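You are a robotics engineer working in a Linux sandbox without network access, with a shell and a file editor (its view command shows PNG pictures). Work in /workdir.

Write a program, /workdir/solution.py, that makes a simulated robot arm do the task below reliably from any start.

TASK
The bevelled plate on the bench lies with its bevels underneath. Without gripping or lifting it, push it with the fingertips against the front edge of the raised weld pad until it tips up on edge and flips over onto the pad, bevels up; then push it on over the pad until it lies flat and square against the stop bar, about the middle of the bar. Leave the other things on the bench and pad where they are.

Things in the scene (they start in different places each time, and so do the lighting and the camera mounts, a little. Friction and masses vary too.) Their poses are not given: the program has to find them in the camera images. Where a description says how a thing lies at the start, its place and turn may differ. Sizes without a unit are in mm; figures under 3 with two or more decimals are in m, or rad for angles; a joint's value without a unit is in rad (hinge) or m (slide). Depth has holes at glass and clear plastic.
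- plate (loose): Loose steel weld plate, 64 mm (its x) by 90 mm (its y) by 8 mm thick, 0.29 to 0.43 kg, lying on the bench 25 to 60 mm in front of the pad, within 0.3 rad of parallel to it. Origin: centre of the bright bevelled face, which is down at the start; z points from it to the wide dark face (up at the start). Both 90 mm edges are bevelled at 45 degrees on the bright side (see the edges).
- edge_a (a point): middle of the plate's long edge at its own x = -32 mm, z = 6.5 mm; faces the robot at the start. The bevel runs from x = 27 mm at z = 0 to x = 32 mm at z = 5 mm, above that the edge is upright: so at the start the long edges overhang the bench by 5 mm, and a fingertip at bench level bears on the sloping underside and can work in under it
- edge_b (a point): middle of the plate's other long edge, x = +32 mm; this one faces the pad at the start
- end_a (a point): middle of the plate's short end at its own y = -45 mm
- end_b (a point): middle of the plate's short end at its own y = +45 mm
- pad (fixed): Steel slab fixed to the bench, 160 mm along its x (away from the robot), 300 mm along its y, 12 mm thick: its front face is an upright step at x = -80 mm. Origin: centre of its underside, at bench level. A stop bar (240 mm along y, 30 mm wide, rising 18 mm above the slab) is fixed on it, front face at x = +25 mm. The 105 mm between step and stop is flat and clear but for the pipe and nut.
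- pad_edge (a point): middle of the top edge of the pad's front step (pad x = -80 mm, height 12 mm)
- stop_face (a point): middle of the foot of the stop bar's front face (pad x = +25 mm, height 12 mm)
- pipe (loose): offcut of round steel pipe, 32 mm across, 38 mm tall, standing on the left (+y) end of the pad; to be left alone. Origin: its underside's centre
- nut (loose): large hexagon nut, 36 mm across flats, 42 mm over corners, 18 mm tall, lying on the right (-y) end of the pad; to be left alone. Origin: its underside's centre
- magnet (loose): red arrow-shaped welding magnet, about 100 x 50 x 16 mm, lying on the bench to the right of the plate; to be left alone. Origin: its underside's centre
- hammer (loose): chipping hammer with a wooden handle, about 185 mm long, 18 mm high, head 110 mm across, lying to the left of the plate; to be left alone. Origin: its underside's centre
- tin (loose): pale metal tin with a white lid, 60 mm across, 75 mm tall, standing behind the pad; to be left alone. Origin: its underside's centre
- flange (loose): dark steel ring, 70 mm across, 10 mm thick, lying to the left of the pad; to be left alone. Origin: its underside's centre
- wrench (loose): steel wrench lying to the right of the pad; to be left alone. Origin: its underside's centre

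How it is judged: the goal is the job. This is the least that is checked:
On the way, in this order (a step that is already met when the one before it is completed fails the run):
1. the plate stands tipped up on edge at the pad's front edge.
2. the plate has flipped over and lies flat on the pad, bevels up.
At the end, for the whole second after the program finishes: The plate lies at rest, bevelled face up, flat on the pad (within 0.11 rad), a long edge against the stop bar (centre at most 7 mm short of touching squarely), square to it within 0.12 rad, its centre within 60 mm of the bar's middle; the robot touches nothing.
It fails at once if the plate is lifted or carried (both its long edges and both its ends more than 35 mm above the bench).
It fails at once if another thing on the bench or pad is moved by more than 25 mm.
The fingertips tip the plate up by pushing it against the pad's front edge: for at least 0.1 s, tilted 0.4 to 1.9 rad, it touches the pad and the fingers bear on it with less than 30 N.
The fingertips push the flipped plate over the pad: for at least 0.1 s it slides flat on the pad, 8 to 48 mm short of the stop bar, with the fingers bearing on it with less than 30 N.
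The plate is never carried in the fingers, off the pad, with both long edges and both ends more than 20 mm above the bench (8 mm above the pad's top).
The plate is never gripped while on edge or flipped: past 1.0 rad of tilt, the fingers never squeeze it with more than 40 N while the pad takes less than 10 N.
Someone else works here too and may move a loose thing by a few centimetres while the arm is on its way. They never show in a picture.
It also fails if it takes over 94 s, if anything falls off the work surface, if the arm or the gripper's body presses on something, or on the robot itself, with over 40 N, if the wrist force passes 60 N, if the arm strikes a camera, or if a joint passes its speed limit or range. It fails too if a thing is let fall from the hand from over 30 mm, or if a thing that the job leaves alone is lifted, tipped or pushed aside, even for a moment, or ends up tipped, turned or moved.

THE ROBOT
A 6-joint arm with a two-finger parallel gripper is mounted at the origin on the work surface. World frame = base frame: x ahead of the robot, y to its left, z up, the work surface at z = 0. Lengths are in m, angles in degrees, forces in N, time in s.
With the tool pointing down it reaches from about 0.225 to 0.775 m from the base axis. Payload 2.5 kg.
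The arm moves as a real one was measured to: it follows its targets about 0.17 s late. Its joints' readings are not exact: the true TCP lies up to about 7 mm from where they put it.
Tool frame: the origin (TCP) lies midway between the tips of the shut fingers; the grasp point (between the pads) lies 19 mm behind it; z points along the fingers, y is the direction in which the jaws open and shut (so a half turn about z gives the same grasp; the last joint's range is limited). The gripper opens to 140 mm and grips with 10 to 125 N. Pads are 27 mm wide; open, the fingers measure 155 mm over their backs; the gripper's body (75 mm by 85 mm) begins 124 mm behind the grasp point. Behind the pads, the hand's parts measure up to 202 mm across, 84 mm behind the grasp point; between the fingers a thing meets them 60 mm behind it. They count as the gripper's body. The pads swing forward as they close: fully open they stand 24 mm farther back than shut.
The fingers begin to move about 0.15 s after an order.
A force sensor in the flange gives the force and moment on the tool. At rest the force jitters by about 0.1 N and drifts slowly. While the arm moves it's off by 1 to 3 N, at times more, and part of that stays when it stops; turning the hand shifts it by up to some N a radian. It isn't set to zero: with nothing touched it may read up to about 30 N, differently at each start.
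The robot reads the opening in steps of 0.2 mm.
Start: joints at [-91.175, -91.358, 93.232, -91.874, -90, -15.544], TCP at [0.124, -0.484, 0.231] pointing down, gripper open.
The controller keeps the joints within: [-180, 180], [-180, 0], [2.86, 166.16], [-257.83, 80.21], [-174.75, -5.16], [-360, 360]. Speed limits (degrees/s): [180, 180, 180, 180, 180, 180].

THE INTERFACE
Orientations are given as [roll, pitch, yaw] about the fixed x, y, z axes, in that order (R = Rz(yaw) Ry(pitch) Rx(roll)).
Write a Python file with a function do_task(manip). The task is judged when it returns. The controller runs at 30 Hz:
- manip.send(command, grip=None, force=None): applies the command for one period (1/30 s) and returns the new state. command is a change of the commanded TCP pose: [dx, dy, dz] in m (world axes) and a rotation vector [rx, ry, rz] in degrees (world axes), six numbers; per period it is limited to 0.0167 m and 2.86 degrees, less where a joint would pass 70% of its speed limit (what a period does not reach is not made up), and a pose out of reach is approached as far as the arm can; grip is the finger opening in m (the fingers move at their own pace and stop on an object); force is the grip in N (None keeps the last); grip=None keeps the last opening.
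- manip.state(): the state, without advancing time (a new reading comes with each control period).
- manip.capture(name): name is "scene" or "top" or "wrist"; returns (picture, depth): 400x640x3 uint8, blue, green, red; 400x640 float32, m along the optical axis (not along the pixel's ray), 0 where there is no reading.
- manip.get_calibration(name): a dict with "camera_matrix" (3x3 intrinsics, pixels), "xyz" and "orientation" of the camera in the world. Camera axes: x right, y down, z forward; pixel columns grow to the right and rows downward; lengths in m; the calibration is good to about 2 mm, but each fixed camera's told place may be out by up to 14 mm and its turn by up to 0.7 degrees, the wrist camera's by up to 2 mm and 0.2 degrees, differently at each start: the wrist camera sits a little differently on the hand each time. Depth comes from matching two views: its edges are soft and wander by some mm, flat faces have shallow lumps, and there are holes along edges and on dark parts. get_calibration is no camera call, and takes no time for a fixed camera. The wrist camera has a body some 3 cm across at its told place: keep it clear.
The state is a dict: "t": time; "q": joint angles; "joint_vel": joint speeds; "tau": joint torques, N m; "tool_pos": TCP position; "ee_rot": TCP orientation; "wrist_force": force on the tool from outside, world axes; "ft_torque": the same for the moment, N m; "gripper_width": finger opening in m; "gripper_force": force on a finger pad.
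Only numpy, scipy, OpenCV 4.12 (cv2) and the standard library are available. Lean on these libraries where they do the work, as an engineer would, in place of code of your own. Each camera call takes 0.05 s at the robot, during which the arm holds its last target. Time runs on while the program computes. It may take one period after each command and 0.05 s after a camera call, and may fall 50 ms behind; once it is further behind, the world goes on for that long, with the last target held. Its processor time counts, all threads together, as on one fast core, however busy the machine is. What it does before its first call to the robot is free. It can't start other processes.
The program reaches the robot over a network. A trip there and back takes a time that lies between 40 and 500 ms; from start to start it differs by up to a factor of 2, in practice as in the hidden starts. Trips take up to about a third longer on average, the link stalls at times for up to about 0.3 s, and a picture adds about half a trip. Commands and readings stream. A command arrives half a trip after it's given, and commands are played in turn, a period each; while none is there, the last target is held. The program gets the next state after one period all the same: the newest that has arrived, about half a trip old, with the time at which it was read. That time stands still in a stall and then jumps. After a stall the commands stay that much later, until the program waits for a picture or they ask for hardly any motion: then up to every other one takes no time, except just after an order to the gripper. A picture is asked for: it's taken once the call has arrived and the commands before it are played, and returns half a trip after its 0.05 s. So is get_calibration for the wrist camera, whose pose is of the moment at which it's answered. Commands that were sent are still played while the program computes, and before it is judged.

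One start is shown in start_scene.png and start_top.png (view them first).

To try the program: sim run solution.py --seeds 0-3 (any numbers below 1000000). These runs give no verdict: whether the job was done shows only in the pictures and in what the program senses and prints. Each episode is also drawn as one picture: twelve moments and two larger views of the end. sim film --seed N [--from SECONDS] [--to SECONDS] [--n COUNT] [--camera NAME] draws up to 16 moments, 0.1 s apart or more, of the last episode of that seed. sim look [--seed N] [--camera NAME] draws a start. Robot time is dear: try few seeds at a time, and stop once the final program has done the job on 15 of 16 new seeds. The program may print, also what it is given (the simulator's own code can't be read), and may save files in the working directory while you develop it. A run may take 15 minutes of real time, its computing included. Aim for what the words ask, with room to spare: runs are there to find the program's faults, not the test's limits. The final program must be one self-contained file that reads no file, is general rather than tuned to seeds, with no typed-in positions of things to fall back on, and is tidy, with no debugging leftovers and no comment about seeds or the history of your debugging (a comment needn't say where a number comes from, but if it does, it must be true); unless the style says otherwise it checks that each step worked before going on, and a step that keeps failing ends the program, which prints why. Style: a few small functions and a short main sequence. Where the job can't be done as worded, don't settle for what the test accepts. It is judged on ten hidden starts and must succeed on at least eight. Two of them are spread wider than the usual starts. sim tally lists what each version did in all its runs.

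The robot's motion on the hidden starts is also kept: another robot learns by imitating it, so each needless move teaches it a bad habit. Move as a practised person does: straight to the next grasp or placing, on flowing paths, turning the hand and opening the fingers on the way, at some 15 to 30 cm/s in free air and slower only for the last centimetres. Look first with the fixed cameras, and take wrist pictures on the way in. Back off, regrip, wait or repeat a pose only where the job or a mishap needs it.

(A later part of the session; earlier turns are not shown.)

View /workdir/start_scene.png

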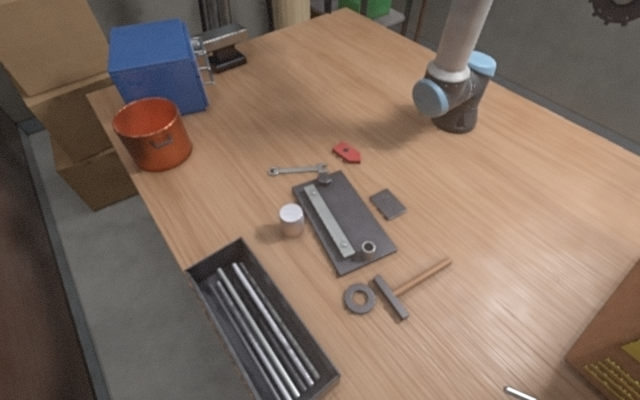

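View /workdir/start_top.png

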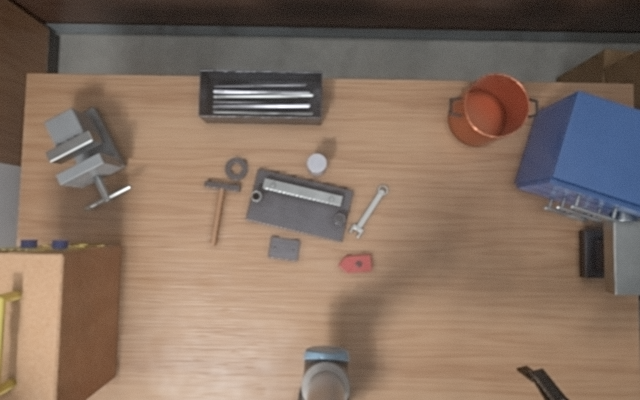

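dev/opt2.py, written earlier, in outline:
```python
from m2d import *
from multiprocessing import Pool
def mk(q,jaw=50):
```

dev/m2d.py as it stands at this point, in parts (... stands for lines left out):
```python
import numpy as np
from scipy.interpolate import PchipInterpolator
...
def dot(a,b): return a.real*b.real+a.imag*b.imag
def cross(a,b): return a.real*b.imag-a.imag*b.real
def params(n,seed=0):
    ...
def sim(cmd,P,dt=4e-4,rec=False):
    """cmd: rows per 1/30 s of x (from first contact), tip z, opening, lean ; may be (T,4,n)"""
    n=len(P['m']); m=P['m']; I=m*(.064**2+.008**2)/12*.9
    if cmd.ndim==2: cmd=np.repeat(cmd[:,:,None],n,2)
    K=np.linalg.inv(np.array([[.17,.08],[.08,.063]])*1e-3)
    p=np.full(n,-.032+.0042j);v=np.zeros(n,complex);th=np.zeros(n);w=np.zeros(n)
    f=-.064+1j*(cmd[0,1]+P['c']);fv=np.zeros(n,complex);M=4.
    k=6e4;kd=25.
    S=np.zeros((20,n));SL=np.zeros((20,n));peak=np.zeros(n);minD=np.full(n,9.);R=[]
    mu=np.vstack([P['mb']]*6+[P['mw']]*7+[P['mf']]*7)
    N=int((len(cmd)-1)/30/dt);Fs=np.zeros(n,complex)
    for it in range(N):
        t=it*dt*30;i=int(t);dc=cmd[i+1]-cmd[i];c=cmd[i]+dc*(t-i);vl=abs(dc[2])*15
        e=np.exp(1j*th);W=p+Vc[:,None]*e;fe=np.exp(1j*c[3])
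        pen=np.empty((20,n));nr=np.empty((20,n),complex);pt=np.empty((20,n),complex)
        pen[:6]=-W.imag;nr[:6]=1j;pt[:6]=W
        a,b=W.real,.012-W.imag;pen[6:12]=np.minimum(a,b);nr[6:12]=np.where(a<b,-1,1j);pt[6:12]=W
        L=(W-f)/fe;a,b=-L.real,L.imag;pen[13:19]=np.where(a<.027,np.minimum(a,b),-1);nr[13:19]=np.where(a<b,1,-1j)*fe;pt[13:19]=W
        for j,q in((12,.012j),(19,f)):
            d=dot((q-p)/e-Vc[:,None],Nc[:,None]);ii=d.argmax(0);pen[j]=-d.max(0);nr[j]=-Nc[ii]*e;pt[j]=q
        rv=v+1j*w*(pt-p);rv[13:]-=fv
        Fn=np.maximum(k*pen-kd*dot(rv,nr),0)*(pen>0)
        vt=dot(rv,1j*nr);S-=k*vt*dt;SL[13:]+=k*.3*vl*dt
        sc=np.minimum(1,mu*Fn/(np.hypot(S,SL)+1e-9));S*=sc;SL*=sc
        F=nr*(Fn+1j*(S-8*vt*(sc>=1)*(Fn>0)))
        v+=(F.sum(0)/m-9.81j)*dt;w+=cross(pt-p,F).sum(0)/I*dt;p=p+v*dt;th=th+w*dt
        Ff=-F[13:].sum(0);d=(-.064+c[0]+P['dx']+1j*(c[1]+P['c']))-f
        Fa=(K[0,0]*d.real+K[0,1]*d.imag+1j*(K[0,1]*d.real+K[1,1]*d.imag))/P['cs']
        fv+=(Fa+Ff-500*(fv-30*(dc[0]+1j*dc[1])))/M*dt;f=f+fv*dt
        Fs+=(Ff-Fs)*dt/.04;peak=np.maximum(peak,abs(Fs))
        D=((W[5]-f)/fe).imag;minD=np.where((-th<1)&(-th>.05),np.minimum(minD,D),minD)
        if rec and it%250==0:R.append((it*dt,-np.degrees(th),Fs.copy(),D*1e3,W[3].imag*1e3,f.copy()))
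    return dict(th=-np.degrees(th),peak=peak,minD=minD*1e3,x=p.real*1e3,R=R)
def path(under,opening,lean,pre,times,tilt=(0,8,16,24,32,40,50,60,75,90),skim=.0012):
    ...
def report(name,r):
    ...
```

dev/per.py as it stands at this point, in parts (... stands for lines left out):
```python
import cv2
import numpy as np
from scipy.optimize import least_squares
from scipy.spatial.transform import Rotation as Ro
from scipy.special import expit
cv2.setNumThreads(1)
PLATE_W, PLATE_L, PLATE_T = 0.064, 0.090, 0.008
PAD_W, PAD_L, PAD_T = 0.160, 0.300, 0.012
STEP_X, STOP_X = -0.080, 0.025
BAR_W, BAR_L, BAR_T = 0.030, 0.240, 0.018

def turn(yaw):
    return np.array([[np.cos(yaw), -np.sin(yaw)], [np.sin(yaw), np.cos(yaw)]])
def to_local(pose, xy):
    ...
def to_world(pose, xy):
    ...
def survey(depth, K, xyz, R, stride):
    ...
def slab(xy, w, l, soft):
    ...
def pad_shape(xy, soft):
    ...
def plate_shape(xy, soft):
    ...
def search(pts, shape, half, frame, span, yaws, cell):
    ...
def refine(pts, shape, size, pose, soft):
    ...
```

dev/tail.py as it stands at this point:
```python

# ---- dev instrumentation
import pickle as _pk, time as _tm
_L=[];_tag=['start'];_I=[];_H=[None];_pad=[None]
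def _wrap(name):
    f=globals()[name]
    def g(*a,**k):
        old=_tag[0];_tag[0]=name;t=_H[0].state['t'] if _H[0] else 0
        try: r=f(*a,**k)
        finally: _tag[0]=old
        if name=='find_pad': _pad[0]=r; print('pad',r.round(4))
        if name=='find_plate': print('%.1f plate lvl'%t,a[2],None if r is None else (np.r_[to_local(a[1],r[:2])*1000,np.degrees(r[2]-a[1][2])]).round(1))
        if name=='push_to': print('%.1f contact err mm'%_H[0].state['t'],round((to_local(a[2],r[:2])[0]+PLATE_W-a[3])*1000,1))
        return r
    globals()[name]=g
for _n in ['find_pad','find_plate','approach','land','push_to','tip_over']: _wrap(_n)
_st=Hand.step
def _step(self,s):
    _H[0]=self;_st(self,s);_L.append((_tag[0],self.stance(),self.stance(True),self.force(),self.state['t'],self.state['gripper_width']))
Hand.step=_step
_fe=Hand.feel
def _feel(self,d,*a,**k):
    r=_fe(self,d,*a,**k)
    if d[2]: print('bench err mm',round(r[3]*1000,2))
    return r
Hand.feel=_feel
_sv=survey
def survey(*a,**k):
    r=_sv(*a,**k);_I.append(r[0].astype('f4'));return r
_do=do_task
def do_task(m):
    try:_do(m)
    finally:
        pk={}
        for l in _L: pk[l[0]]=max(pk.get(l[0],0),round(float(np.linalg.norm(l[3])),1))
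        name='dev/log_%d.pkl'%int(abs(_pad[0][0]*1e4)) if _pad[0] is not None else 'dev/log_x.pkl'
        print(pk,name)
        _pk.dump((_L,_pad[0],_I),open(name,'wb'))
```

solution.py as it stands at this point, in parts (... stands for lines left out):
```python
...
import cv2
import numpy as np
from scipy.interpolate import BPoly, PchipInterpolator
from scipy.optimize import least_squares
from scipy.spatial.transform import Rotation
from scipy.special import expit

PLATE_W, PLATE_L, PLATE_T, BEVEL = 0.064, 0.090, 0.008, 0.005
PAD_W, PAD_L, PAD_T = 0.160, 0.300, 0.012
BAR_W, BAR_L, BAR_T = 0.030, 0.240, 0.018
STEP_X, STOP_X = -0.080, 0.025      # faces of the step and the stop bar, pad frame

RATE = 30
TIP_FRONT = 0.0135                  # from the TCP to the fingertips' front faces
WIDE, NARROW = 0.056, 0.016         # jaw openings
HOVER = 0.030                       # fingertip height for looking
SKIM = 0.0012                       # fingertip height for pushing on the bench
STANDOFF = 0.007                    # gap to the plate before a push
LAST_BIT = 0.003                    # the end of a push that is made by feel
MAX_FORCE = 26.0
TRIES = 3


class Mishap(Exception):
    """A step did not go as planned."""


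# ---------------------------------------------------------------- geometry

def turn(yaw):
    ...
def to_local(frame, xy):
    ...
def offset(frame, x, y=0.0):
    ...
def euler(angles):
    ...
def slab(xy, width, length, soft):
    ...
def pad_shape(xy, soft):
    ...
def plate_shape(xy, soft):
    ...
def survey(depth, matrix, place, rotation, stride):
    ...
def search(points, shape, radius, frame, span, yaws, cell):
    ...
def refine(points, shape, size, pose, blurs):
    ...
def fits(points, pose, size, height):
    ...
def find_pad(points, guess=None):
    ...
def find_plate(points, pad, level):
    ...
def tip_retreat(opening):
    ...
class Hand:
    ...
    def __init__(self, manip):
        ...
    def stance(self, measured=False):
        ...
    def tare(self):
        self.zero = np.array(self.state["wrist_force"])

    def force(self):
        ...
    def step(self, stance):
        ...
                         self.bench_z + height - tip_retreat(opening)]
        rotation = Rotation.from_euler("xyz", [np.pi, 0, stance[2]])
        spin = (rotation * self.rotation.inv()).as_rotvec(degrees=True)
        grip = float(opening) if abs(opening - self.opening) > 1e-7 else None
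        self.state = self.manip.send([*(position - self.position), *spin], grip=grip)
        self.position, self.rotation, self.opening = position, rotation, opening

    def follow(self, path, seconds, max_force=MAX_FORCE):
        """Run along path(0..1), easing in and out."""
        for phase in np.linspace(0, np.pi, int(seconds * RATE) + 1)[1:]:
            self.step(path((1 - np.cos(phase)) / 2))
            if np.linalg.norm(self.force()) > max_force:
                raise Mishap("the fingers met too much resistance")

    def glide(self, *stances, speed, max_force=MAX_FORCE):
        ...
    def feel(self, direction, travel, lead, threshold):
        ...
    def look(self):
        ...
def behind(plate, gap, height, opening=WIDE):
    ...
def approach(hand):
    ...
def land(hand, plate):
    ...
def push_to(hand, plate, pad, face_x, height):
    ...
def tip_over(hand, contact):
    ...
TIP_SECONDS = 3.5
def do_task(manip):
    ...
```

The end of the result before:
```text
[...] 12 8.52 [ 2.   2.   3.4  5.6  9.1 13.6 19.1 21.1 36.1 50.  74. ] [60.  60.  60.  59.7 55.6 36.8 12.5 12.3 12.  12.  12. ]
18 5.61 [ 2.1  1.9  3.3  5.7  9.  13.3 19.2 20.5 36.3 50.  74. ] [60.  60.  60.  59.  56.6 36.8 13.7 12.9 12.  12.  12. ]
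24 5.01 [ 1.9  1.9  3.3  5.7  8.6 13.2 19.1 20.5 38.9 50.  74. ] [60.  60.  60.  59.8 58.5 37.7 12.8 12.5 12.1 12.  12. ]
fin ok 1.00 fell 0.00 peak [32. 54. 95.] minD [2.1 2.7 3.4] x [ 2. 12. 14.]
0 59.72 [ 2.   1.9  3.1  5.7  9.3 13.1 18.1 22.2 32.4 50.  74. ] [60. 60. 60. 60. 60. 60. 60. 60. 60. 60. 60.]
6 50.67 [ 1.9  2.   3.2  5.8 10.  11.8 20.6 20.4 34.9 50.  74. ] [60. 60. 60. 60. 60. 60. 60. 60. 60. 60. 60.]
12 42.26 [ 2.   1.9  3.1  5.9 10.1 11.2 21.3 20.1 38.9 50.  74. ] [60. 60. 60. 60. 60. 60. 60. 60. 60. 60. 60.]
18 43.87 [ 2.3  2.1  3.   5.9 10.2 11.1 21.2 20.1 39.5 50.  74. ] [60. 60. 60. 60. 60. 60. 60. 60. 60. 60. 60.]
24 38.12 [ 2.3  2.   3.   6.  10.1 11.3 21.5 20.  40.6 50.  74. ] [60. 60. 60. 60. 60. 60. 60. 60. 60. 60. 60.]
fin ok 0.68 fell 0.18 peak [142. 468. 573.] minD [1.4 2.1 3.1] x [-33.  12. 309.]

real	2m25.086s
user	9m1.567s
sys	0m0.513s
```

```bash
cd /workdir/dev; cat > e4.py <<'E'
from m2d import *
from multiprocessing import Pool
np.set_printoptions(precision=1,suppress=True,linewidth=220)
def build(rows):
    r=np.array(rows,float);T=r[:,0]
    out=PchipInterpolator(T,np.c_[r[:,1:],0*T]*1e-3)(np.arange(0,T[-1],1/30))
    return np.vstack([np.linspace(out[0]*[0,1,1,1],out[0],10),out,np.repeat(out[-1:],20,0)])
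def trace(cmd,P,s=1):
    r=sim(cmd,P,rec=True);report('',r)
    for t,th,F,D,zf,f in r['R'][::s]:
        c=cmd[int(t*30)]*1e3
        print('%.1f'%t,c[:3],'th',np.percentile(th,[0,50,100]),'F',np.percentile(abs(F),[0,50,90,100]),'D',np.percentile(D,[0,50,100]),'stuck %.2f'%(zf>7).mean())
if __name__=='__main__':
    import opt2
    trace(opt2.mk(np.load('mu48.npy'),48)[0],params(200,5))
E
python3 e4.py
```

```text
 ok 1.00 fell 0.00 peak [31. 49. 77.] minD [2.  2.6 3.3] x [ 2. 12. 13.]
0.0 [ 0.   1.2 60. ] th [ 0. -0.  0.] F [0. 0. 0. 0.] D [2.9 3.5 4.2] stuck 1.00
0.1 [ 0.6  1.2 60. ] th [-0.1 -0.1 -0. ] F [ 4.2  6.6  9.  10.2] D [2.8 3.6 4.2] stuck 1.00
0.2 [ 1.3  1.2 60. ] th [-0.2 -0.2 -0.1] F [10.6 14.1 16.9 18.8] D [2.9 3.6 4.3] stuck 1.00
0.3 [ 1.9  1.2 60. ] th [-0.3 -0.2 -0.2] F [16.5 21.5 24.9 27.3] D [3.  3.7 4.3] stuck 1.00
0.4 [ 1.9  2.1 60. ] th [0.  0.1 0.3] F [ 9.4 14.1 17.6 20.6] D [2.9 3.6 4.3] stuck 1.00
0.5 [ 1.9  3.8 60. ] th [1.4 1.6 1.9] F [ 6.7  9.4 11.8 13.6] D [2.9 3.6 4.3] stuck 1.00
0.6 [ 1.9  5.9 60. ] th [3.3 3.5 3.7] F [ 6.5  8.8 10.8 12.5] D [2.9 3.6 4.3] stuck 1.00
0.7 [ 1.9  8.2 60. ] th [5.4 5.6 5.9] F [ 6.1  8.4 10.5 12. ] D [2.9 3.6 4.3] stuck 1.00
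0.8 [ 2.1 10.9 60. ] th [7.9 8.1 8.3] F [ 5.7  8.1 10.2 11.7] D [2.9 3.6 4.3] stuck 1.00
0.9 [ 2.7 14.3 60. ] th [11.  11.1 11.4] F [ 7.2  9.7 11.9 13.4] D [2.9 3.6 4.3] stuck 1.00
1.0 [ 3.4 17.5 60. ] th [13.9 14.  14.3] F [ 8.3 11.  13.4 15. ] D [2.9 3.6 4.3] stuck 1.00
1.1 [ 4.3 20.5 60. ] th [16.5 16.8 17. ] F [ 9.7 12.6 15.2 17. ] D [2.9 3.6 4.3] stuck 1.00
1.2 [ 5.4 23.2 59.9] th [19.  19.3 21. ] F [ 8.3 14.9 17.8 19.7] D [2.9 3.6 4.4] stuck 0.99
1.3 [ 6.3 25.5 59.7] th [21.2 21.4 23.7] F [ 8.1 16.1 19.6 21.7] D [2.5 3.6 4.4] stuck 0.89
1.4 [ 7.2 27.6 59.3] th [23.1 23.4 26.1] F [ 8.3 17.2 20.9 23.5] D [2.5 3.6 4.4] stuck 0.81
1.5 [ 8.2 29.4 58.7] th [24.9 25.2 28.4] F [ 7.6 19.1 23.2 26. ] D [2.3 3.5 4.4] stuck 0.74
1.6 [ 9.4 31.1 56.8] th [26.5 27.  30.6] F [ 8.7 22.  26.8 30.1] D [2.5 3.7 4.6] stuck 0.71
1.7 [10.7 32.6 51.1] th [28.3 29.  33.5] F [ 5.9 24.  30.4 34. ] D [3.  4.2 5.2] stuck 0.64
1.8 [12.  34.  43.7] th [30.2 32.4 36.8] F [ 5.8 21.8 32.9 38. ] D [3.6 4.8 6.3] stuck 0.49
1.9 [13.5 35.2 36.5] th [32.1 37.5 39.7] F [ 4.6 11.8 34.6 42.8] D [4.3 5.6 7.7] stuck 0.37
2.0 [15.4 36.3 27.9] th [34.1 40.8 42.7] F [ 3.4  9.6 39.2 49.7] D [5.2 6.7 9.2] stuck 0.24
2.1 [17.3 37.3 19. ] th [36.2 44.3 45.5] F [ 2.7  6.4 28.2 58.4] D [ 6.5  7.7 10.4] stuck 0.10
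2.2 [18.8 38.2 13.3] th [38.3 46.6 47.7] F [ 4.3  7.1 11.1 64.5] D [7.2 8.3 9.3] stuck 0.03
2.3 [19.4 39.1 12.8] th [39.4 47.8 48.8] F [ 2.8  6.3  9.9 65.8] D [6.7 8.3 9.4] stuck 0.01
2.4 [19.7 39.9 12.7] th [40.4 48.7 49.5] F [ 1.2  2.4  5.6 62.5] D [6.7 8.2 9.2] stuck 0.01
2.5 [20.  40.6 12.6] th [46.5 49.4 50. ] F [ 1.1  1.5  2.4 15.3] D [6.5 8.  8.9] stuck 0.00
2.6 [20.7 41.1 12.5] th [48.6 50.3 50.8] F [ 1.3  2.2  3.4 11.5] D [6.7 8.  8.9] stuck 0.00
2.7 [24.7 41.5 12.4] th [51.3 54.8 57.1] F [ 4.7 11.5 34.4 44.5] D [ 7.6 10.7 12.3] stuck 0.00
2.8 [31.3 41.8 12.2] th [61.3 63.4 92.1] F [ 2.7  5.3 14.2 28.1] D [14.7 15.5 28.5] stuck 0.00
2.9 [37.4 42.  12.1] th [ 69.7  70.8 145.7] F [0.5 2.3 3.7 5.5] D [-2.4 18.3 21.4] stuck 0.00
3.0 [41.1 42.  12.1] th [ 74.2  74.9 177.6] F [0.  1.4 1.9 2.4] D [-26.3  19.5  20.7] stuck 0.02
3.1 [43.7 42.  12. ] th [ 77.2  77.6 179.4] F [0.  1.1 1.4 1.7] D [-27.2  20.3  20.9] stuck 0.04
3.2 [46.1 42.  12. ] th [ 79.7  80.1 180. ] F [0.  0.9 1.1 1.3] D [-27.9  20.8  21.4] stuck 0.04
3.3 [48.9 42.  12. ] th [ 82.5  82.9 180. ] F [0.  0.7 0.8 1. ] D [-27.9  21.2  21.9] stuck 0.04
3.4 [52.6 42.  12. ] th [ 86.3  86.6 180. ] F [0.  0.4 0.5 0.6] D [-27.9  21.6  22.3] stuck 0.04
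3.5 [57.2 42.  12. ] th [ 91.5  92.  180. ] F [0.  1.  1.3 1.7] D [-27.9  21.8  22.4] stuck 0.04
3.6 [62.6 42.  12. ] th [101.7 102.5 180. ] F [0.  0.8 1.2 1.7] D [-27.9  20.9  21.6] stuck 0.04
3.7 [68.6 42.  12. ] th [115.3 117.5 181.1] F [0.  0.1 0.1 0.2] D [-28.6  15.9  17.1] stuck 0.05
3.8 [72.9 42.  12. ] th [158.5 174.8 180.8] F [0. 0. 0. 0.] D [-28.7 -23.6 -12.1] stuck 0.97
3.9 [72.9 42.  12. ] th [160.6 177.8 180.6] F [0. 0. 0. 0.] D [-28.4 -25.6 -15. ] stuck 0.93
4.0 [72.9 42.  12. ] th [176.6 179.9 180.1] F [0. 0. 0. 0.] D [-27.9 -27.1 -25.2] stuck 1.00
4.1 [72.9 42.  12. ] th [179.9 180.  180. ] F [0. 0. 0. 0.] D [-27.9 -27.3 -26.6] stuck 1.00
4.2 [72.9 42.  12. ] th [179.9 180.  180. ] F [0. 0. 0. 0.] D [-27.9 -27.3 -26.6] stuck 1.00
4.3 [72.9 42.  12. ] th [179.9 180.  180. ] F [0. 0. 0. 0.] D [-27.9 -27.3 -26.6] stuck 1.00
4.4 [72.9 42.  12. ] th [179.9 180.  180. ] F [0. 0. 0. 0.] D [-27.9 -27.3 -26.6] stuck 1.00
```

```bash
cd /workdir/dev; cat > opt3.py <<'E'
from e4 import *
Z=np.array([1.2,9,16,22,27,31,35,38,40.5,42,42,42.])
X0=np.array([1.8,1.8,2.7,4.05,6.1,8.6,12,16.5,22,32,50,74])
T=np.r_[0,np.cumsum([.4,.25,.25,.25,.25,.3,.35,.35,.4,.45,.55])]
def rows(q):
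    X=X0+np.r_[0,0,q[:8],0,0]
    o=np.array([0,0,*np.cumsum(np.abs(q[8:16])+1e-3),0.,0]);o[-2:]=o[-3];o=62-54*o/o[-1]
    return np.c_[T,X,Z,o]
n=60
def ev(a):
    Q,seed=a;P=params(n,seed)
    cmd=np.concatenate([np.repeat(build(rows(q))[:-36,:,None],n,2) for q in Q],2)
    r=sim(cmd,{k:np.tile(v,len(Q)) for k,v in P.items()},dt=5e-4)
    c=(np.minimum(r['peak'],70)/22)**3+30*(r['th']<70)+3*np.maximum(2.2-r['minD'],0).clip(0,3)**2
    return c.reshape(len(Q),n).mean(1)
if __name__=='__main__':
    pool=Pool(4)
    mu=np.array([0.]*8+[.2,.8,1,1,.8,.8,.8,.8]);sd=np.r_[.15,.25,.3,.4,.6,.8,1,1.5,[.25]*8]
    report('init',sim(build(rows(mu)),params(300,99)))
    rg=np.random.default_rng(0)
    for g in range(31):
        Q=mu+sd*rg.standard_normal((48,len(mu)))
        c=np.concatenate(pool.map(ev,[(Q[i::4],g) for i in range(4)]));Q=np.vstack([Q[i::4] for i in range(4)])
        E=Q[np.argsort(c)[:12]];mu=E.mean(0);sd=.8*sd+.2*E.std(0)
        if g%6==0:print(g,np.sort(c)[:10].mean().round(2),rows(mu)[:,1],rows(mu)[:,3],flush=True)
    np.save('mu3.npy',mu);trace(build(rows(mu)),params(300,99))
E
time OMP_NUM_THREADS=1 python3 opt3.py
```

```text
init ok 0.76 fell 0.01 peak [121. 137. 541.] minD [1.8 2.3 3.2] x [-38.  12.  29.]
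0 28.83 [ 1.8  1.8  2.7  4.   6.   8.6 11.8 17.6 22.3 31.5 50.  74. ] [62.  62.  59.9 52.5 44.9 36.6 28.9 21.7 14.6  8.   8.   8. ]
6 18.2 [ 1.8  1.8  2.6  4.2  6.5  9.1 12.9 18.8 22.  30.8 50.  74. ] [62.  62.  60.5 58.2 53.1 41.3 32.6 18.6 14.2  8.   8.   8. ]
12 5.19 [ 1.8  1.8  2.5  4.3  6.8  9.5 14.1 18.7 21.5 30.  50.  74. ] [62.  62.  61.6 61.  58.5 46.2 34.1 11.5 11.1  8.   8.   8. ]
18 4.37 [ 1.8  1.8  2.5  4.3  6.7  9.7 13.6 18.8 20.9 29.4 50.  74. ] [62.  62.  61.5 61.  60.7 51.  34.5 10.1  9.3  8.   8.   8. ]
24 3.71 [ 1.8  1.8  2.5  4.5  7.   9.7 13.1 18.9 20.9 27.8 50.  74. ] [62.  62.  61.7 61.2 60.  55.3 36.7 10.8 10.6  8.   8.   8. ]
30 4.24 [ 1.8  1.8  2.5  4.5  7.1  9.3 13.  18.7 20.2 27.1 50.  74. ] [62.  62.  61.6 61.4 61.1 59.8 38.4  9.6  9.4  8.   8.   8. ]
 ok 1.00 fell 0.00 peak [29. 44. 81.] minD [2.2 2.7 3.4] x [ 3. 12. 13.]
0.0 [ 0.   1.2 62. ] th [ 0. -0.  0.] F [0. 0. 0. 0.] D [2.9 3.5 4.2] stuck 1.00
0.1 [ 0.6  1.2 62. ] th [-0.1 -0.1 -0. ] F [3.9 6.5 8.7 9.8] D [2.9 3.5 4.2] stuck 1.00
0.2 [ 1.2  1.2 62. ] th [-0.2 -0.2 -0.1] F [ 9.9 13.4 16.1 17.8] D [2.9 3.6 4.3] stuck 1.00
0.3 [ 1.8  1.2 62. ] th [-0.3 -0.2 -0.2] F [15.1 20.1 23.4 25.8] D [3.  3.6 4.3] stuck 1.00
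0.4 [ 1.8  2.2 62. ] th [0.1 0.2 0.5] F [ 8.2 12.7 15.8 18.1] D [2.9 3.6 4.4] stuck 1.00
0.5 [ 1.8  4.  62. ] th [1.7 1.8 2.1] F [ 6.1  8.7 11.  12.7] D [2.9 3.5 4.4] stuck 1.00
0.6 [ 1.8  6.  62. ] th [3.5 3.7 3.9] F [ 6.   8.3 10.3 11.7] D [2.9 3.5 4.4] stuck 1.00
0.7 [ 1.8  8.2 62. ] th [5.5 5.7 6.3] F [ 5.3  7.9  9.9 11.4] D [2.9 3.5 4.4] stuck 1.00
0.8 [ 1.9 10.7 61.9] th [7.8 8.  8.9] F [ 4.5  7.2  9.2 10.6] D [2.9 3.5 4.4] stuck 1.00
0.9 [ 2.2 13.7 61.8] th [10.5 10.7 11.9] F [ 3.9  7.2  9.2 10.6] D [2.9 3.5 4.4] stuck 0.97
1.0 [ 2.6 16.4 61.6] th [13.  13.2 14.8] F [ 3.4  7.1  9.2 10.7] D [2.5 3.5 4.4] stuck 0.91
1.1 [ 3.3 18.9 61.5] th [15.3 15.5 17.4] F [ 3.9  8.6 10.8 12.3] D [2.5 3.6 4.4] stuck 0.90
1.2 [ 4.2 21.3 61.5] th [17.4 17.6 19.8] F [ 5.2 11.4 13.7 15.4] D [2.5 3.6 4.4] stuck 0.90
1.3 [ 5.2 23.4 61.4] th [19.4 19.5 22.1] F [ 6.1 13.8 16.4 18.3] D [2.5 3.6 4.4] stuck 0.90
1.4 [ 6.3 25.4 61.2] th [21.2 21.4 24.3] F [ 7.7 16.8 20.  22.1] D [2.5 3.6 4.5] stuck 0.89
1.5 [ 7.3 27.3 61.1] th [22.8 23.1 26.3] F [ 8.6 19.2 23.  25.3] D [2.6 3.6 4.5] stuck 0.87
1.6 [ 8.1 29.  60.7] th [24.4 24.6 28.3] F [ 7.9 20.2 24.4 27.1] D [2.2 3.6 4.5] stuck 0.82
1.7 [ 9.  30.5 60.1] th [25.9 26.2 30.2] F [ 7.4 21.4 25.9 29. ] D [2.4 3.6 4.6] stuck 0.76
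1.8 [10.  32.  57.6] th [27.4 27.8 32.2] F [ 6.6 23.5 28.9 32.2] D [2.8 3.8 4.8] stuck 0.71
1.9 [11.2 33.4 50.2] th [29.3 30.2 35.3] F [ 5.8 24.2 30.1 34.6] D [2.7 4.5 5.7] stuck 0.61
2.0 [12.5 34.6 41.1] th [31.2 33.7 38.3] F [ 4.3 20.3 31.1 37.2] D [4.  5.3 7.1] stuck 0.49
2.1 [14.1 35.7 32.3] th [33.1 38.8 40.9] F [ 3.4  9.4 35.  42.2] D [4.9 6.1 8.9] stuck 0.36
2.2 [16.  36.5 21.6] th [35.2 42.3 44.2] F [ 2.8  7.4 39.9 49.8] D [ 6.1  7.2 10.4] stuck 0.18
2.3 [17.8 37.4 12.7] th [37.2 45.2 46.2] F [ 2.6  5.6 14.  55.9] D [6.8 8.2 9.4] stuck 0.07
2.4 [18.8 38.1  9.6] th [38.7 46.7 47.8] F [ 4.   7.3 10.2 55.6] D [7.1 8.5 9.9] stuck 0.02
2.5 [19.3 38.9  9.5] th [44.6 47.7 48.8] F [ 2.4  5.6  7.9 26.5] D [6.8 8.4 9.7] stuck 0.00
2.6 [19.6 39.7  9.5] th [46.8 48.6 49.5] F [1.2 2.2 4.7 6.8] D [6.8 8.3 9.3] stuck 0.00
2.7 [20.  40.3  9.4] th [48.  49.4 50.2] F [1.1 1.5 3.1 6.9] D [6.8 8.3 9.2] stuck 0.00
2.8 [20.8 40.8  9.2] th [48.9 50.3 51. ] F [ 2.8  3.3  5.8 11.1] D [6.9 8.3 9.2] stuck 0.00
2.9 [22.2 41.3  8.8] th [50.  51.6 52.6] F [ 5.3 10.9 14.5 20.9] D [7.2 8.6 9.9] stuck 0.00
3.0 [24.  41.8  8.3] th [51.1 53.8 55.1] F [ 4.7 13.4 28.2 37.3] D [ 7.4  9.7 11.2] stuck 0.00
3.1 [26.3 42.   8. ] th [52.3 57.1 58.1] F [ 3.6  9.1 35.1 58.7] D [ 7.7 11.6 12.8] stuck 0.00
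3.2 [29.3 42.   8. ] th [55.3 61.1 72. ] F [ 2.8  5.7 13.9 78.1] D [10.7 14.  21.1] stuck 0.00
3.3 [34.1 42.   8. ] th [65.4 66.9 92.4] F [ 2.   3.4  5.5 12.8] D [16.  16.8 21.8] stuck 0.00
3.4 [39.8 42.   8. ] th [72.8 73.4 98.1] F [0.2 2.  2.7 3.6] D [18.5 19.2 21.2] stuck 0.00
3.5 [45.7 42.   8. ] th [ 79.2  79.6 107.6] F [0.  1.1 1.4 1.6] D [19.1 20.7 21.4] stuck 0.00
3.6 [50.8 42.   8. ] th [ 84.5  84.8 161.1] F [0.  0.6 0.7 0.8] D [-12.9  21.4  22.1] stuck 0.00
3.7 [55.4 42.   8. ] th [ 89.1  89.4 160.3] F [0.  0.3 0.3 0.4] D [-13.1  21.7  22.4] stuck 0.00
3.8 [59.9 42.   8. ] th [ 96.6  97.4 178.5] F [0.  1.3 1.8 2.2] D [-26.6  21.5  22.3] stuck 0.00
3.9 [64.3 42.   8. ] th [105.  105.9 180. ] F [0.  0.4 0.5 0.8] D [-27.8  20.1  20.8] stuck 0.00
4.0 [68.6 42.   8. ] th [115.3 122.2 180. ] F [0.  0.  0.  0.1] D [-27.8  13.8  16.6] stuck 0.00
4.1 [72.7 42.   8. ] th [157.2 167.6 181.1] F [0. 0. 0. 0.] D [-28.3 -18.1 -11.3] stuck 0.68
4.2 [72.7 42.   8. ] th [162.8 176.7 180.6] F [0. 0. 0. 0.] D [-28.3 -24.9 -15.5] stuck 0.98
4.3 [72.7 42.   8. ] th [176.5 180.  180.2] F [0. 0. 0. 0.] D [-28.  -27.2 -24.5] stuck 1.00
4.4 [72.7 42.   8. ] th [179.9 180.  180. ] F [0. 0. 0. 0.] D [-27.9 -27.3 -26.6] stuck 1.00
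4.5 [72.7 42.   8. ] th [179.9 180.  180. ] F [0. 0. 0. 0.] D [-27.9 -27.3 -26.6] stuck 1.00
4.6 [72.7 42.   8. ] th [179.9 180.  180. ] F [0. 0. 0. 0.] D [-27.9 -27.3 -26.6] stuck 1.00
4.7 [72.7 42.   8. ] th [179.9 180.  180. ] F [0. 0. 0. 0.] D [-27.9 -27.3 -26.6] stuck 1.00

real	1m59.297s
user	7m31.954s
sys	0m0.620s
```

```bash
cd /workdir/dev; python3 - <<'E'
s=open('m2d.py').read()
s=s.replace("pen[13:19]=np.where(a<.027,np.minimum(a,b),-1);nr[13:19]=np.where(a<b,1,-1j)*fe","pen[13:19]=np.where(a<.002,np.where(b>0,a*np.minimum(b/3e-4,1),-1),-1);nr[13:19]=fe")
open('m2d.py','w').write(s)
E
time OMP_NUM_THREADS=1 python3 opt3.py
```

```text
init ok 0.99 fell 0.00 peak [ 40.  72. 243.] minD [1.8 2.3 3.2] x [ 3. 12. 18.]
0 11.2 [ 1.8  1.8  2.7  4.   6.1  8.7 12.1 16.7 21.5 32.3 50.  74. ] [62.  62.  61.  55.  47.1 38.8 31.1 24.5 15.6  8.   8.   8. ]
6 3.46 [ 1.8  1.8  2.5  4.3  6.3  9.  12.4 15.5 20.5 29.1 50.  74. ] [62.  62.  61.6 60.6 56.5 48.1 38.5 28.3 16.8  8.   8.   8. ]
12 1.48 [ 1.8  1.8  2.5  4.3  6.7  8.8 11.9 14.7 19.8 26.1 50.  74. ] [62.  62.  61.9 61.4 58.1 52.4 42.1 31.2 17.3  8.   8.   8. ]
18 1.41 [ 1.8  1.8  2.5  4.4  6.7  8.8 11.5 14.3 19.4 25.5 50.  74. ] [62.  62.  61.9 61.3 59.9 57.9 46.9 33.8 19.7  8.   8.   8. ]
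24 1.16 [ 1.8  1.8  2.4  4.4  6.7  8.7 11.3 14.3 19.7 25.2 50.  74. ] [62.  62.  61.9 61.8 61.7 61.2 50.1 35.6 21.4  8.   8.   8. ]
30 1.36 [ 1.8  1.8  2.3  4.4  6.6  8.7 11.3 14.  19.5 25.4 50.  74. ] [62.  62.  61.8 61.6 61.6 61.2 50.8 37.3 21.9  8.   8.   8. ]
 ok 0.99 fell 0.00 peak [22. 29. 39.] minD [1.6 2.1 2.9] x [ 0. 12. 13.]
0.0 [ 0.   1.2 62. ] th [ 0. -0.  0.] F [0. 0. 0. 0.] D [2.9 3.5 4.2] stuck 1.00
0.1 [ 0.6  1.2 62. ] th [-0.1 -0.1 -0. ] F [3.9 6.5 8.7 9.8] D [2.9 3.5 4.2] stuck 1.00
0.2 [ 1.2  1.2 62. ] th [-0.2 -0.2 -0.1] F [ 9.9 13.4 16.1 17.8] D [2.9 3.6 4.3] stuck 1.00
0.3 [ 1.8  1.2 62. ] th [-0.3 -0.2 -0.2] F [15.1 20.1 23.4 25.8] D [3.  3.6 4.3] stuck 1.00
0.4 [ 1.8  2.2 62. ] th [0.1 0.2 0.5] F [ 8.2 12.7 15.8 18.1] D [2.9 3.6 4.4] stuck 1.00
0.5 [ 1.8  4.  62. ] th [1.7 1.8 2.1] F [ 6.1  8.7 11.  12.7] D [2.9 3.5 4.4] stuck 1.00
0.6 [ 1.8  6.  62. ] th [3.5 3.7 3.9] F [ 6.   8.3 10.3 11.7] D [2.9 3.5 4.4] stuck 1.00
0.7 [ 1.8  8.2 62. ] th [5.5 5.7 6.3] F [ 5.3  7.9  9.9 11.4] D [2.9 3.5 4.4] stuck 1.00
0.8 [ 1.8 10.7 62. ] th [7.8 8.  8.9] F [ 4.3  7.   9.1 10.5] D [2.9 3.5 4.4] stuck 1.00
0.9 [ 2.1 13.7 61.9] th [10.5 10.7 11.9] F [3.4 6.5 8.5 9.9] D [2.7 3.5 4.4] stuck 0.91
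1.0 [ 2.4 16.4 61.8] th [13.1 13.3 14.7] F [2.5 5.9 7.9 9.3] D [2.3 3.5 4.4] stuck 0.82
1.1 [ 3.1 18.9 61.7] th [15.4 15.6 17.4] F [ 3.3  7.7  9.8 11.3] D [2.3 3.5 4.4] stuck 0.81
1.2 [ 4.1 21.3 61.7] th [17.5 17.7 19.8] F [ 5.2 10.8 13.3 14.8] D [2.3 3.5 4.4] stuck 0.81
1.3 [ 5.  23.4 61.6] th [19.4 19.6 22.1] F [ 5.4 12.5 15.2 17. ] D [2.3 3.5 4.4] stuck 0.81
1.4 [ 5.9 25.4 61.6] th [21.2 21.5 24.3] F [ 5.5 14.  17.1 19.1] D [2.4 3.5 4.5] stuck 0.81
1.5 [ 6.8 27.3 61.6] th [23.  23.2 26.4] F [ 5.4 15.4 18.8 21.1] D [2.4 3.6 4.5] stuck 0.78
1.6 [ 7.6 29.  61.5] th [24.5 24.8 28.3] F [ 4.9 16.3 20.2 22.6] D [2.2 3.5 4.5] stuck 0.75
1.7 [ 8.4 30.5 61.3] th [26.  26.3 30.2] F [ 4.2 17.3 21.4 24.2] D [2.2 3.6 4.5] stuck 0.71
1.8 [ 9.2 32.  60.2] th [27.5 27.8 32. ] F [ 3.8 18.5 23.1 26.1] D [1.8 3.6 4.6] stuck 0.65
1.9 [10.1 33.4 56.6] th [29.1 29.7 33.9] F [ 3.3 18.2 23.4 27.2] D [2.1 3.8 5. ] stuck 0.56
2.0 [11.  34.6 52.1] th [30.7 33.2 36. ] F [ 2.9 14.9 23.6 27.9] D [1.8 4.  5.5] stuck 0.48
2.1 [11.8 35.7 48.4] th [32.  36.1 37.6] F [ 2.6  5.4 23.6 28.8] D [2.7 4.1 6. ] stuck 0.40
2.2 [12.5 36.5 44.6] th [33.3 37.6 38.9] F [ 2.   4.  22.8 28.9] D [2.7 4.  6.7] stuck 0.31
2.3 [13.3 37.4 40.7] th [34.5 39.1 40.4] F [ 1.9  3.5 21.4 29.4] D [2.5 4.  7.3] stuck 0.18
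2.4 [14.2 38.1 36.6] th [36.  40.5 41.5] F [ 1.8  3.7 19.3 31.3] D [2.8 4.2 7. ] stuck 0.11
2.5 [15.6 38.9 32.2] th [37.5 42.3 43.5] F [ 2.3  5.4  8.2 36.4] D [3.2 4.6 7.2] stuck 0.06
2.6 [17.2 39.7 27.6] th [39.5 44.6 45.4] F [ 2.8  7.  10.4 38.7] D [3.9 5.3 7.9] stuck 0.01
2.7 [18.9 40.3 23.2] th [45.  46.5 47.8] F [ 5.7 11.2 15.2 17.9] D [4.6 6.  7.6] stuck 0.00
2.8 [20.4 40.8 19. ] th [46.5 48.3 50. ] F [ 5.5 14.5 20.8 23.8] D [5.2 6.8 8.6] stuck 0.00
2.9 [21.6 41.3 14.4] th [47.9 50.7 51.9] F [ 4.   9.  20.  25.9] D [5.9 8.2 9.5] stuck 0.00
3.0 [23.  41.8 10.4] th [49.3 52.7 53.7] F [ 3.8  8.1 13.5 28.3] D [ 6.4  9.  10.3] stuck 0.00
3.1 [24.7 42.   8.2] th [50.4 55.  56. ] F [ 4.   9.8 19.3 38.4] D [ 6.8 10.2 11.5] stuck 0.00
3.2 [27.6 42.   8. ] th [55.9 58.9 59.7] F [ 3.4  7.6 17.4 36.5] D [11.3 12.7 13.7] stuck 0.00
3.3 [32.7 42.   8. ] th [63.9 65.2 65.9] F [ 2.3  4.2  7.3 11.1] D [15.3 16.  16.8] stuck 0.00
3.4 [39. 42.  8.] th [71.8 72.4 72.9] F [1.4 2.2 3.1 3.9] D [18.2 18.9 19.6] stuck 0.00
3.5 [45.4 42.   8. ] th [78.8 79.3 79.7] F [0.8 1.2 1.5 1.8] D [20.  20.7 21.4] stuck 0.00
3.6 [50.8 42.   8. ] th [84.5 84.9 85.2] F [0.4 0.6 0.7 0.8] D [20.8 21.4 22.1] stuck 0.00
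3.7 [55.6 42.   8. ] th [89.3 89.6 89.9] F [0.2 0.3 0.3 0.4] D [21.1 21.7 22.4] stuck 0.00
3.8 [60.2 42.   8. ] th [97.  97.9 98.6] F [0.7 1.3 1.7 2.2] D [20.9 21.5 22.2] stuck 0.00
3.9 [64.6 42.   8. ] th [105.5 106.4 107.8] F [0.1 0.3 0.5 0.7] D [19.3 19.9 20.7] stuck 0.00
4.0 [68.8 42.   8. ] th [116.7 124.3 141.4] F [0.  0.  0.  0.1] D [ 1.6 12.7 15.8] stuck 0.00
4.1 [72.7 42.   8. ] th [154.5 165.9 179.2] F [0. 0. 0. 0.] D [-27.3 -17.   -9.2] stuck 0.54
4.2 [72.7 42.   8. ] th [156.3 176.2 180.7] F [0. 0. 0. 0.] D [-28.3 -24.5 -13.3] stuck 0.97
4.3 [72.7 42.   8. ] th [165.7 180.  180.2] F [0. 0. 0. 0.] D [-28.  -27.2 -19.4] stuck 1.00
4.4 [72.7 42.   8. ] th [160.2 180.  180. ] F [0. 0. 0. 0.] D [-27.9 -27.3 -17.1] stuck 1.00
4.5 [72.7 42.   8. ] th [159.5 180.  180. ] F [0. 0. 0. 0.] D [-27.9 -27.3 -17.1] stuck 0.99
4.6 [72.7 42.   8. ] th [159.3 180.  180. ] F [0. 0. 0. 0.] D [-27.9 -27.3 -17.1] stuck 0.99
4.7 [72.7 42.   8. ] th [159.3 180.  180. ] F [0. 0. 0. 0.] D [-27.9 -27.3 -17.1] stuck 0.99

real	1m58.155s
user	7m26.047s
sys	0m0.783s
```

```bash
cd /workdir/dev; cat > e5.py <<'E'
from e4 import *
base=[(0,1.8,1.2,60),(.4,1.8,9,60),(.65,2.5,16,60),(.9,4.3,22,60),(1.15,6.5,27,60),(1.4,8.7,31,59),(1.7,11.4,35,49),(2.05,14.6,38,36),(2.4,19,40.3,23),(2.85,26.5,42,9)]
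C={}
for z in (30,36,42,50):
    for dt in (.2,.4): C[f'z{z} dt{dt}']=base+[(3.35,52,(z+42)/2,6),(3.35+dt,68,z,6),(3.35+dt*1.6,72,z,6)]
P=params(300,7);P['mw']=np.linspace(.25,.8,300)
def f(k):
    r=sim(np.vstack([build(C[k]),build(C[k])[-20:]]),P);report(k,r);print('   ',k,[np.median(r['x'][i:i+50]).round(1) for i in range(0,300,50)])
Pool(4).map(f,list(C))
E
OMP_NUM_THREADS=1 python3 e5.py | sed 's/np.float64//g'
```

```text
z30 dt0.2 ok 0.96 fell 0.00 peak [22. 30. 47.] minD [1.5 2.2 3.1] x [ 1. 11. 13.]
z36 dt0.2 ok 0.90 fell 0.00 peak [22. 30. 47.] minD [1.5 2.2 3.1] x [ 1. 12. 14.]
z30 dt0.4 ok 0.87 fell 0.00 peak [22. 30. 47.] minD [1.5 2.2 3.1] x [ 1. 11. 13.]
z36 dt0.4 ok 0.84 fell 0.00 peak [22. 30. 47.] minD [1.5 2.2 3.1] x [ 1. 11. 13.]
    z30 dt0.2 [(6.3), (7.0), (9.9), (12.1), (12.3), (12.1)]
z42 dt0.2 ok 0.84 fell 0.00 peak [22. 30. 47.] minD [1.5 2.2 3.1] x [ 1. 11. 13.]
    z30 dt0.4 [(-7.5), (5.9), (9.7), (11.5), (12.2), (12.1)]
z50 dt0.2 ok 0.86 fell 0.00 peak [23. 31. 47.] minD [1.5 2.2 3.1] x [ 1. 11. 13.]
    z36 dt0.2 [(1.6), (7.4), (9.8), (11.7), (12.3), (12.2)]
z42 dt0.4 ok 0.86 fell 0.00 peak [22. 30. 47.] minD [1.5 2.2 3.1] x [ 1. 11. 13.]
    z36 dt0.4 [(-8.2), (4.9), (9.7), (11.4), (11.9), (12.2)]
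z50 dt0.4 ok 0.84 fell 0.00 peak [23. 31. 47.] minD [1.5 2.2 3.1] x [ 1. 11. 13.]
    z42 dt0.2 [(-8.5), (5.4), (9.8), (11.6), (12.0), (12.2)]
    z50 dt0.2 [(-8.3), (5.1), (9.4), (11.5), (12.1), (12.1)]
    z42 dt0.4 [(-6.7), (5.8), (10.3), (11.4), (11.8), (12.2)]
    z50 dt0.4 [(-7.7), (5.2), (9.4), (11.6), (12.1), (12.1)]
```

```bash
cd /workdir; python3 - <<'E'
s=open('solution.py').read()
head=s[:s.index("RATE = 30")].replace("PLATE_W, PLATE_L, PLATE_T, BEVEL = 0.064, 0.090, 0.008, 0.005","PLATE_W, PLATE_L, PLATE_T = 0.064, 0.090, 0.008")
mid=s[s.index("class Mishap"):s.index("    def follow(")]
consts='''RATE = 30
TIP_FRONT = 0.0125                  # from the TCP to the fingertips' front faces
OPENING = 0.060                     # jaw opening for pushing
VIEW_GAP, VIEW_HEIGHT = 0.10, 0.05  # place before the step from which pad and plate are seen
BENCH_SKIM = 0.0012                 # fingertip height for pushing on the bench
PAD_SKIM = PAD_T + 0.002            # and on the pad
STANDOFF = 0.007                    # gap to the plate before a push
LAST_BIT = 0.002                    # the end of a move to contact, made by feel
MAX_FORCE = 38.0
TRIES = 3

# The tipping stroke, from where the plate came up against the step. Friction lifts the
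# near edge along its arc under a light preload. Closing the jaws then keeps the tips
# sliding along that edge, so that they work in under the bevel instead of jamming on it.
TIPPING = np.array([
    # s, mm ahead, mm high, mm open
    (0.45, 1.6, 9, 60),
    (0.70, 2.3, 16, 60),
    (0.95, 4.1, 22, 60),
    (1.20, 6.3, 27, 60),
    (1.45, 8.5, 31, 59),
    (1.75, 11.2, 35, 49),
    (2.10, 14.5, 38, 36),
    (2.45, 18.8, 40.3, 23),
    (2.90, 26.5, 42, 9),
    (3.45, 52, 40, 6),              # nearly upright
    (3.90, 73, 37, 6),              # toppled
    (4.40, 42, 35, 40),             # back over the fallen plate
    (4.70, 28, 25, 60),
    (5.00, 27, 14, 60),             # behind it, ready to push
    (5.05, 27, 14, 60),
]) / [1, 1000, 1000, 1000]


'''
tail='''    def follow(self, path, seconds):
        """Run along path(time)."""
        for time in np.linspace(0, seconds, int(seconds * RATE) + 1)[1:]:
            self.step(path(time))
            if np.linalg.norm(self.force()) > self.max_force:
                raise Mishap("the fingers met too much resistance")

    def sweep(self, curve, speed):
        """Run along curve(0..1) at about `speed`, easing in and out."""
        knots = np.linspace(0, 1, 100)
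        strides = np.diff(curve(knots) * [1, 1, 0.05, 1, 0.1], axis=0)
        arc = np.r_[0, np.cumsum(np.linalg.norm(strides, axis=1))]
        seconds = 0.3 + arc[-1] / speed
        self.follow(lambda time: curve(np.interp(
            arc[-1] * (1 - np.cos(np.pi * time / seconds)) / 2, arc, knots)), seconds)

    def glide(self, *stances, speed):
        """Move to the last stance on a curve that bends towards the ones before it."""
        self.sweep(BPoly(np.array([self.stance(), *stances])[:, None], [0, 1]), speed)

    def feel(self, direction, lead, threshold):
        """Creep along `direction` until something resists; return the stance where it did.

        The target never runs more than `lead` ahead of the newest reading, which
        bounds the force however late the readings come."""
        start, gone = self.stance(), 0.0
        axis = np.r_[direction[:2], 0, direction[2], 0]
        for _ in range(8 * RATE):
            reached = (self.stance(measured=True) - start) @ axis
            if reached > -LAST_BIT and -self.force() @ direction > threshold:
                return start + reached * axis
            if reached > 4 * LAST_BIT:
                break
            gone = np.clip(reached + lead, gone, gone + 3 * lead / RATE)
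            self.step(start + gone * axis)
        raise Mishap("the fingers met nothing where they should have")

    def look(self):
        """Survey with the wrist camera once the arm has caught up with its target."""
        for _ in range(5):
            self.step(self.stance())
        depth = self.manip.capture("wrist")[1]
        self.tare()
        return survey(depth, self.matrix, self.position + self.rotation.apply(self.mount[0]),
                      self.rotation * self.mount[1], stride=2)


# ---------------------------------------------------------------- the job

def behind(plate, gap, height):
    """Stance `gap` short of the plate's near edge."""
    return np.r_[offset(plate, -PLATE_W / 2 - gap), height, OPENING]


def approach(hand):
    """Find pad and plate from above and go there. Returns the pad and a close survey."""
    camera = hand.manip.get_calibration("top")
    points, _ = survey(hand.manip.capture("top")[1], camera["camera_matrix"], camera["xyz"],
                       euler(camera["orientation"]), stride=1)
    pad = find_pad(points)
    view = offset(pad, STEP_X - VIEW_GAP)
    plate = find_plate(points, pad, 0.0)
    if plate is not None:
        view = np.r_[offset(view, 0, to_local(pad, plate[:2])[1])[:2], plate[2]]
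    hand.glide(np.r_[offset(view, -0.03), 0.16, OPENING], np.r_[view, VIEW_HEIGHT, OPENING],
               speed=0.21)
    points, plane = hand.look()
    hand.bench_z = plane @ [*hand.position[:2], 1]
    return find_pad(points, pad), points


def land(hand, plate):
    """Come down behind the plate and take the bench's height by touch."""
    hand.glide(behind(plate, STANDOFF, 0.04), behind(plate, STANDOFF, LAST_BIT), speed=0.10)
    hand.bench_z += hand.feel(np.array([0, 0, -1.0]), lead=0.001, threshold=4.5)[3]
    hand.step(behind(plate, STANDOFF, BENCH_SKIM))


def push_to(hand, plate, pad, face_x, height):
    """Push the plate square against a face of the pad, steering it towards the middle.
    Returns the stance at which the plate came up against that face."""
    x, y = to_local(pad, plate[:2])
    goal_x = face_x - PLATE_W / 2
    sideways = 0.4 * max(goal_x - x - 0.01, 0)
    goal = offset(pad, goal_x, y - np.clip(y, -sideways, sideways))
    stances = [hand.stance(), behind(plate, 0, height), behind(goal, LAST_BIT, height)]
    if goal_x - x < 2 * LAST_BIT:
        del stances[1]
    arc = np.r_[0, np.cumsum(np.linalg.norm(np.diff(stances, axis=0), axis=1))]
    hand.sweep(PchipInterpolator(arc / arc[-1], stances), speed=0.055)
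    return hand.feel(np.r_[np.cos(pad[2]), np.sin(pad[2]), 0], lead=0.0022, threshold=11.0)


def tip_over(hand, contact):
    stances = [np.r_[offset(contact[:3], ahead), height, opening]
               for _, ahead, height, opening in TIPPING]
    times = np.r_[0, TIPPING[:, 0]]
    hand.follow(PchipInterpolator(times, [hand.stance(), *stances]), times[-1])


def withdraw(hand, back, height):
    """Take the fingertips back off the plate, then up, and survey from there."""
    here = hand.stance()
    away = offset(here[:3], -back)
    hand.glide(np.r_[away, here[3:]], np.r_[away, height, OPENING], speed=0.12, guarded=False)
    return hand.look()[0]


def flip(hand, pad, points):
    """Tip the plate over the step. Returns its pose on the pad."""
    for _ in range(TRIES):
        plate = find_plate(points, pad, 0.0)
        if plate is None:
            raise Mishap("the plate lies flat neither on the bench nor on the pad")
        try:
            land(hand, plate)
            tip_over(hand, push_to(hand, plate, pad, STEP_X, BENCH_SKIM))
            plate = find_plate(hand.look()[0], pad, PAD_T)
            if plate is not None:
                return plate
            print("The plate did not fall onto the pad.")
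        except Mishap as why:
            print(f"Tipping broken off: {why}.")
        back = to_local(pad, hand.stance()[:2])[0] - (STEP_X - VIEW_GAP)
        points = withdraw(hand, max(back, STANDOFF), VIEW_HEIGHT)
    raise Mishap("the plate would not flip")


def seat(hand, pad, plate):
    """Push the flipped plate to the stop bar and see that it lies square against it."""
    for attempt in range(TRIES):
        try:
            if attempt:
                hand.glide(behind(plate, STANDOFF, VIEW_HEIGHT),
                           behind(plate, STANDOFF, PAD_SKIM), speed=0.08)
            push_to(hand, plate, pad, STOP_X, PAD_SKIM)
        except Mishap as why:
            print(f"Push broken off: {why}.")
        plate = find_plate(withdraw(hand, 0.02, VIEW_HEIGHT), pad, PAD_T)
        if plate is None:
            raise Mishap("the plate no longer lies flat on the pad")
        x, y = to_local(pad, plate[:2])
        if STOP_X - PLATE_W / 2 - x < 0.004 and abs(plate[2] - pad[2]) < 0.07:
            print(f"The plate lies against the stop bar, {abs(y) * 1000:.0f} mm from its middle.")
            return
    raise Mishap("the plate would not lie square against the stop bar")


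def do_task(manip):
    hand = Hand(manip)
    try:
        pad, points = approach(hand)
        plate = flip(hand, pad, points)
        seat(hand, pad, plate)
    except Mishap as why:
        print(f"Stopped: {why}.")
'''
tail=tail.replace('def follow(self, path, seconds):\n        """Run along path(time)."""','def follow(self, path, seconds, guarded=True):\n        """Run along path(time); if guarded, break off when the force grows too high."""')
tail=tail.replace("if np.linalg.norm(self.force()) > self.max_force:","if guarded and np.linalg.norm(self.force()) > MAX_FORCE:")
tail=tail.replace("def sweep(self, curve, speed):","def sweep(self, curve, speed, guarded=True):").replace("arc, knots)), seconds)","arc, knots)), seconds, guarded)")
tail=tail.replace("def glide(self, *stances, speed):","def glide(self, *stances, speed, guarded=True):").replace("[0, 1]), speed)","[0, 1]), speed, guarded)")
mid=mid.replace('''        self.zero = np.array(self.state["wrist_force"])''','''        self.zero = np.array(self.manip.state()["wrist_force"])''')
open('solution.py','w').write(head+consts+mid+tail)
E
sed -i "s/'push_to','tip_over'\]/'push_to','tip_over','withdraw']/" dev/tail.py
cat solution.py dev/tail.py > dev/run.py; sim run dev/run.py --seeds 4-7
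```

```text
seed 4: ran (20.31 s, 0.05 s of it while the program computed)
  peaks (forces smoothed over 0.04 s; joint_speed as a share of its limit): {'wrist_N': 24.82, 'joint_speed': 0.24}
  printed:
    pad [ 0.6574 -0.0617 -0.2172]
    0.0 plate lvl 0.0 [-151.    -6.1   -8.2]
    pad [ 0.6698 -0.0683 -0.2193]
    4.0 plate lvl 0.0 [-150.8   -7.   -10.1]
    bench err mm 1.07
    9.1 contact err mm -1.0
    14.3 plate lvl 0.012 [-70.6  -0.4   0.1]
    17.6 contact err mm -0.9
    18.5 plate lvl 0.012 [-6.5 -0.3  0.3]
    The plate lies against the stop bar, 0 mm from its middle.
    {'approach': 3.6, 'land': 6.5, 'push_to': 19.7, 'tip_over': 25.0, 'start': 0.7, 'withdraw': 24.6} dev/log_6697.pkl
seed 5: ran (19.57 s, 0.1 s of it while the program computed)
  peaks (forces smoothed over 0.04 s; joint_speed as a share of its limit): {'wrist_N': 23.43, 'joint_speed': 0.28}
  printed:
    pad [ 0.6648  0.0864 -0.1173]
    0.0 plate lvl 0.0 [-172.3   -4.1  -15.6]
    pad [ 0.6702  0.0848 -0.1181]
    4.7 plate lvl 0.0 [-170.5   -9.2  -14.2]
    bench err mm 1.79
    9.0 contact err mm -2.4
    14.2 plate lvl 0.012 [-71.7  -1.   -0.1]
    17.0 contact err mm -2.4
    17.9 plate lvl 0.012 [-5.9 -0.7  0.1]
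    The plate lies against the stop bar, 1 mm from its middle.
    {'approach': 2.9, 'land': 7.5, 'push_to': 20.7, 'tip_over': 21.0, 'start': 1.1, 'withdraw': 24.1} dev/log_6702.pkl
seed 6: ran (19.12 s, 0.05 s of it while the program computed)
  peaks (forces smoothed over 0.04 s; joint_speed as a share of its limit): {'wrist_N': 23.34, 'joint_speed': 0.28}
  printed:
    pad [ 0.5852  0.0189 -0.0581]
    0.0 plate lvl 0.0 [-140.2    6.1   -6.4]
    pad [ 0.5906  0.0188 -0.0731]
    3.9 plate lvl 0.0 [-137.4    4.    -5.4]
    bench err mm 0.41
    8.2 contact err mm -0.6
    13.4 plate lvl 0.012 [-72.1   0.3   0. ]
    16.6 contact err mm -0.6
    17.5 plate lvl 0.012 [-6.  -0.2  0.2]
    The plate lies against the stop bar, 0 mm from its middle.
    {'approach': 4.3, 'land': 9.1, 'push_to': 19.8, 'tip_over': 23.5, 'start': 0.9, 'withdraw': 23.6} dev/log_5906.pkl
seed 7: ran (21.43 s, 0.1 s of it while the program computed)
  peaks (forces smoothed over 0.04 s; joint_speed as a share of its limit): {'wrist_N': 21.96, 'joint_speed': 0.31}
  printed:
    pad [ 0.6211  0.1347 -0.1292]
    0.0 plate lvl 0.0 [-164.2   16.4   11.5]
    pad [ 0.6248  0.1311 -0.1455]
    4.7 plate lvl 0.0 [-161.6   17.7   10.4]
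    bench err mm -0.09
    10.2 contact err mm -0.3
    15.4 plate lvl 0.012 [-72.   10.2  -0. ]
    18.9 contact err mm -0.4
    19.7 plate lvl 0.012 [-6.2  0.8  0.3]
    The plate lies against the stop bar, 1 mm from its middle.
    {'approach': 3.4, 'land': 8.8, 'push_to': 22.1, 'tip_over': 21.4, 'start': 1.5, 'withdraw': 21.5} dev/log_6248.pkl
seed 4 drawn, picture: /workdir/pics/film_13_4.png
seed 5 drawn, picture: /workdir/pics/film_13_5.png
seed 6 drawn, picture: /workdir/pics/film_13_6.png
seed 7 drawn, picture: /workdir/pics/film_13_7.png
4 run
```

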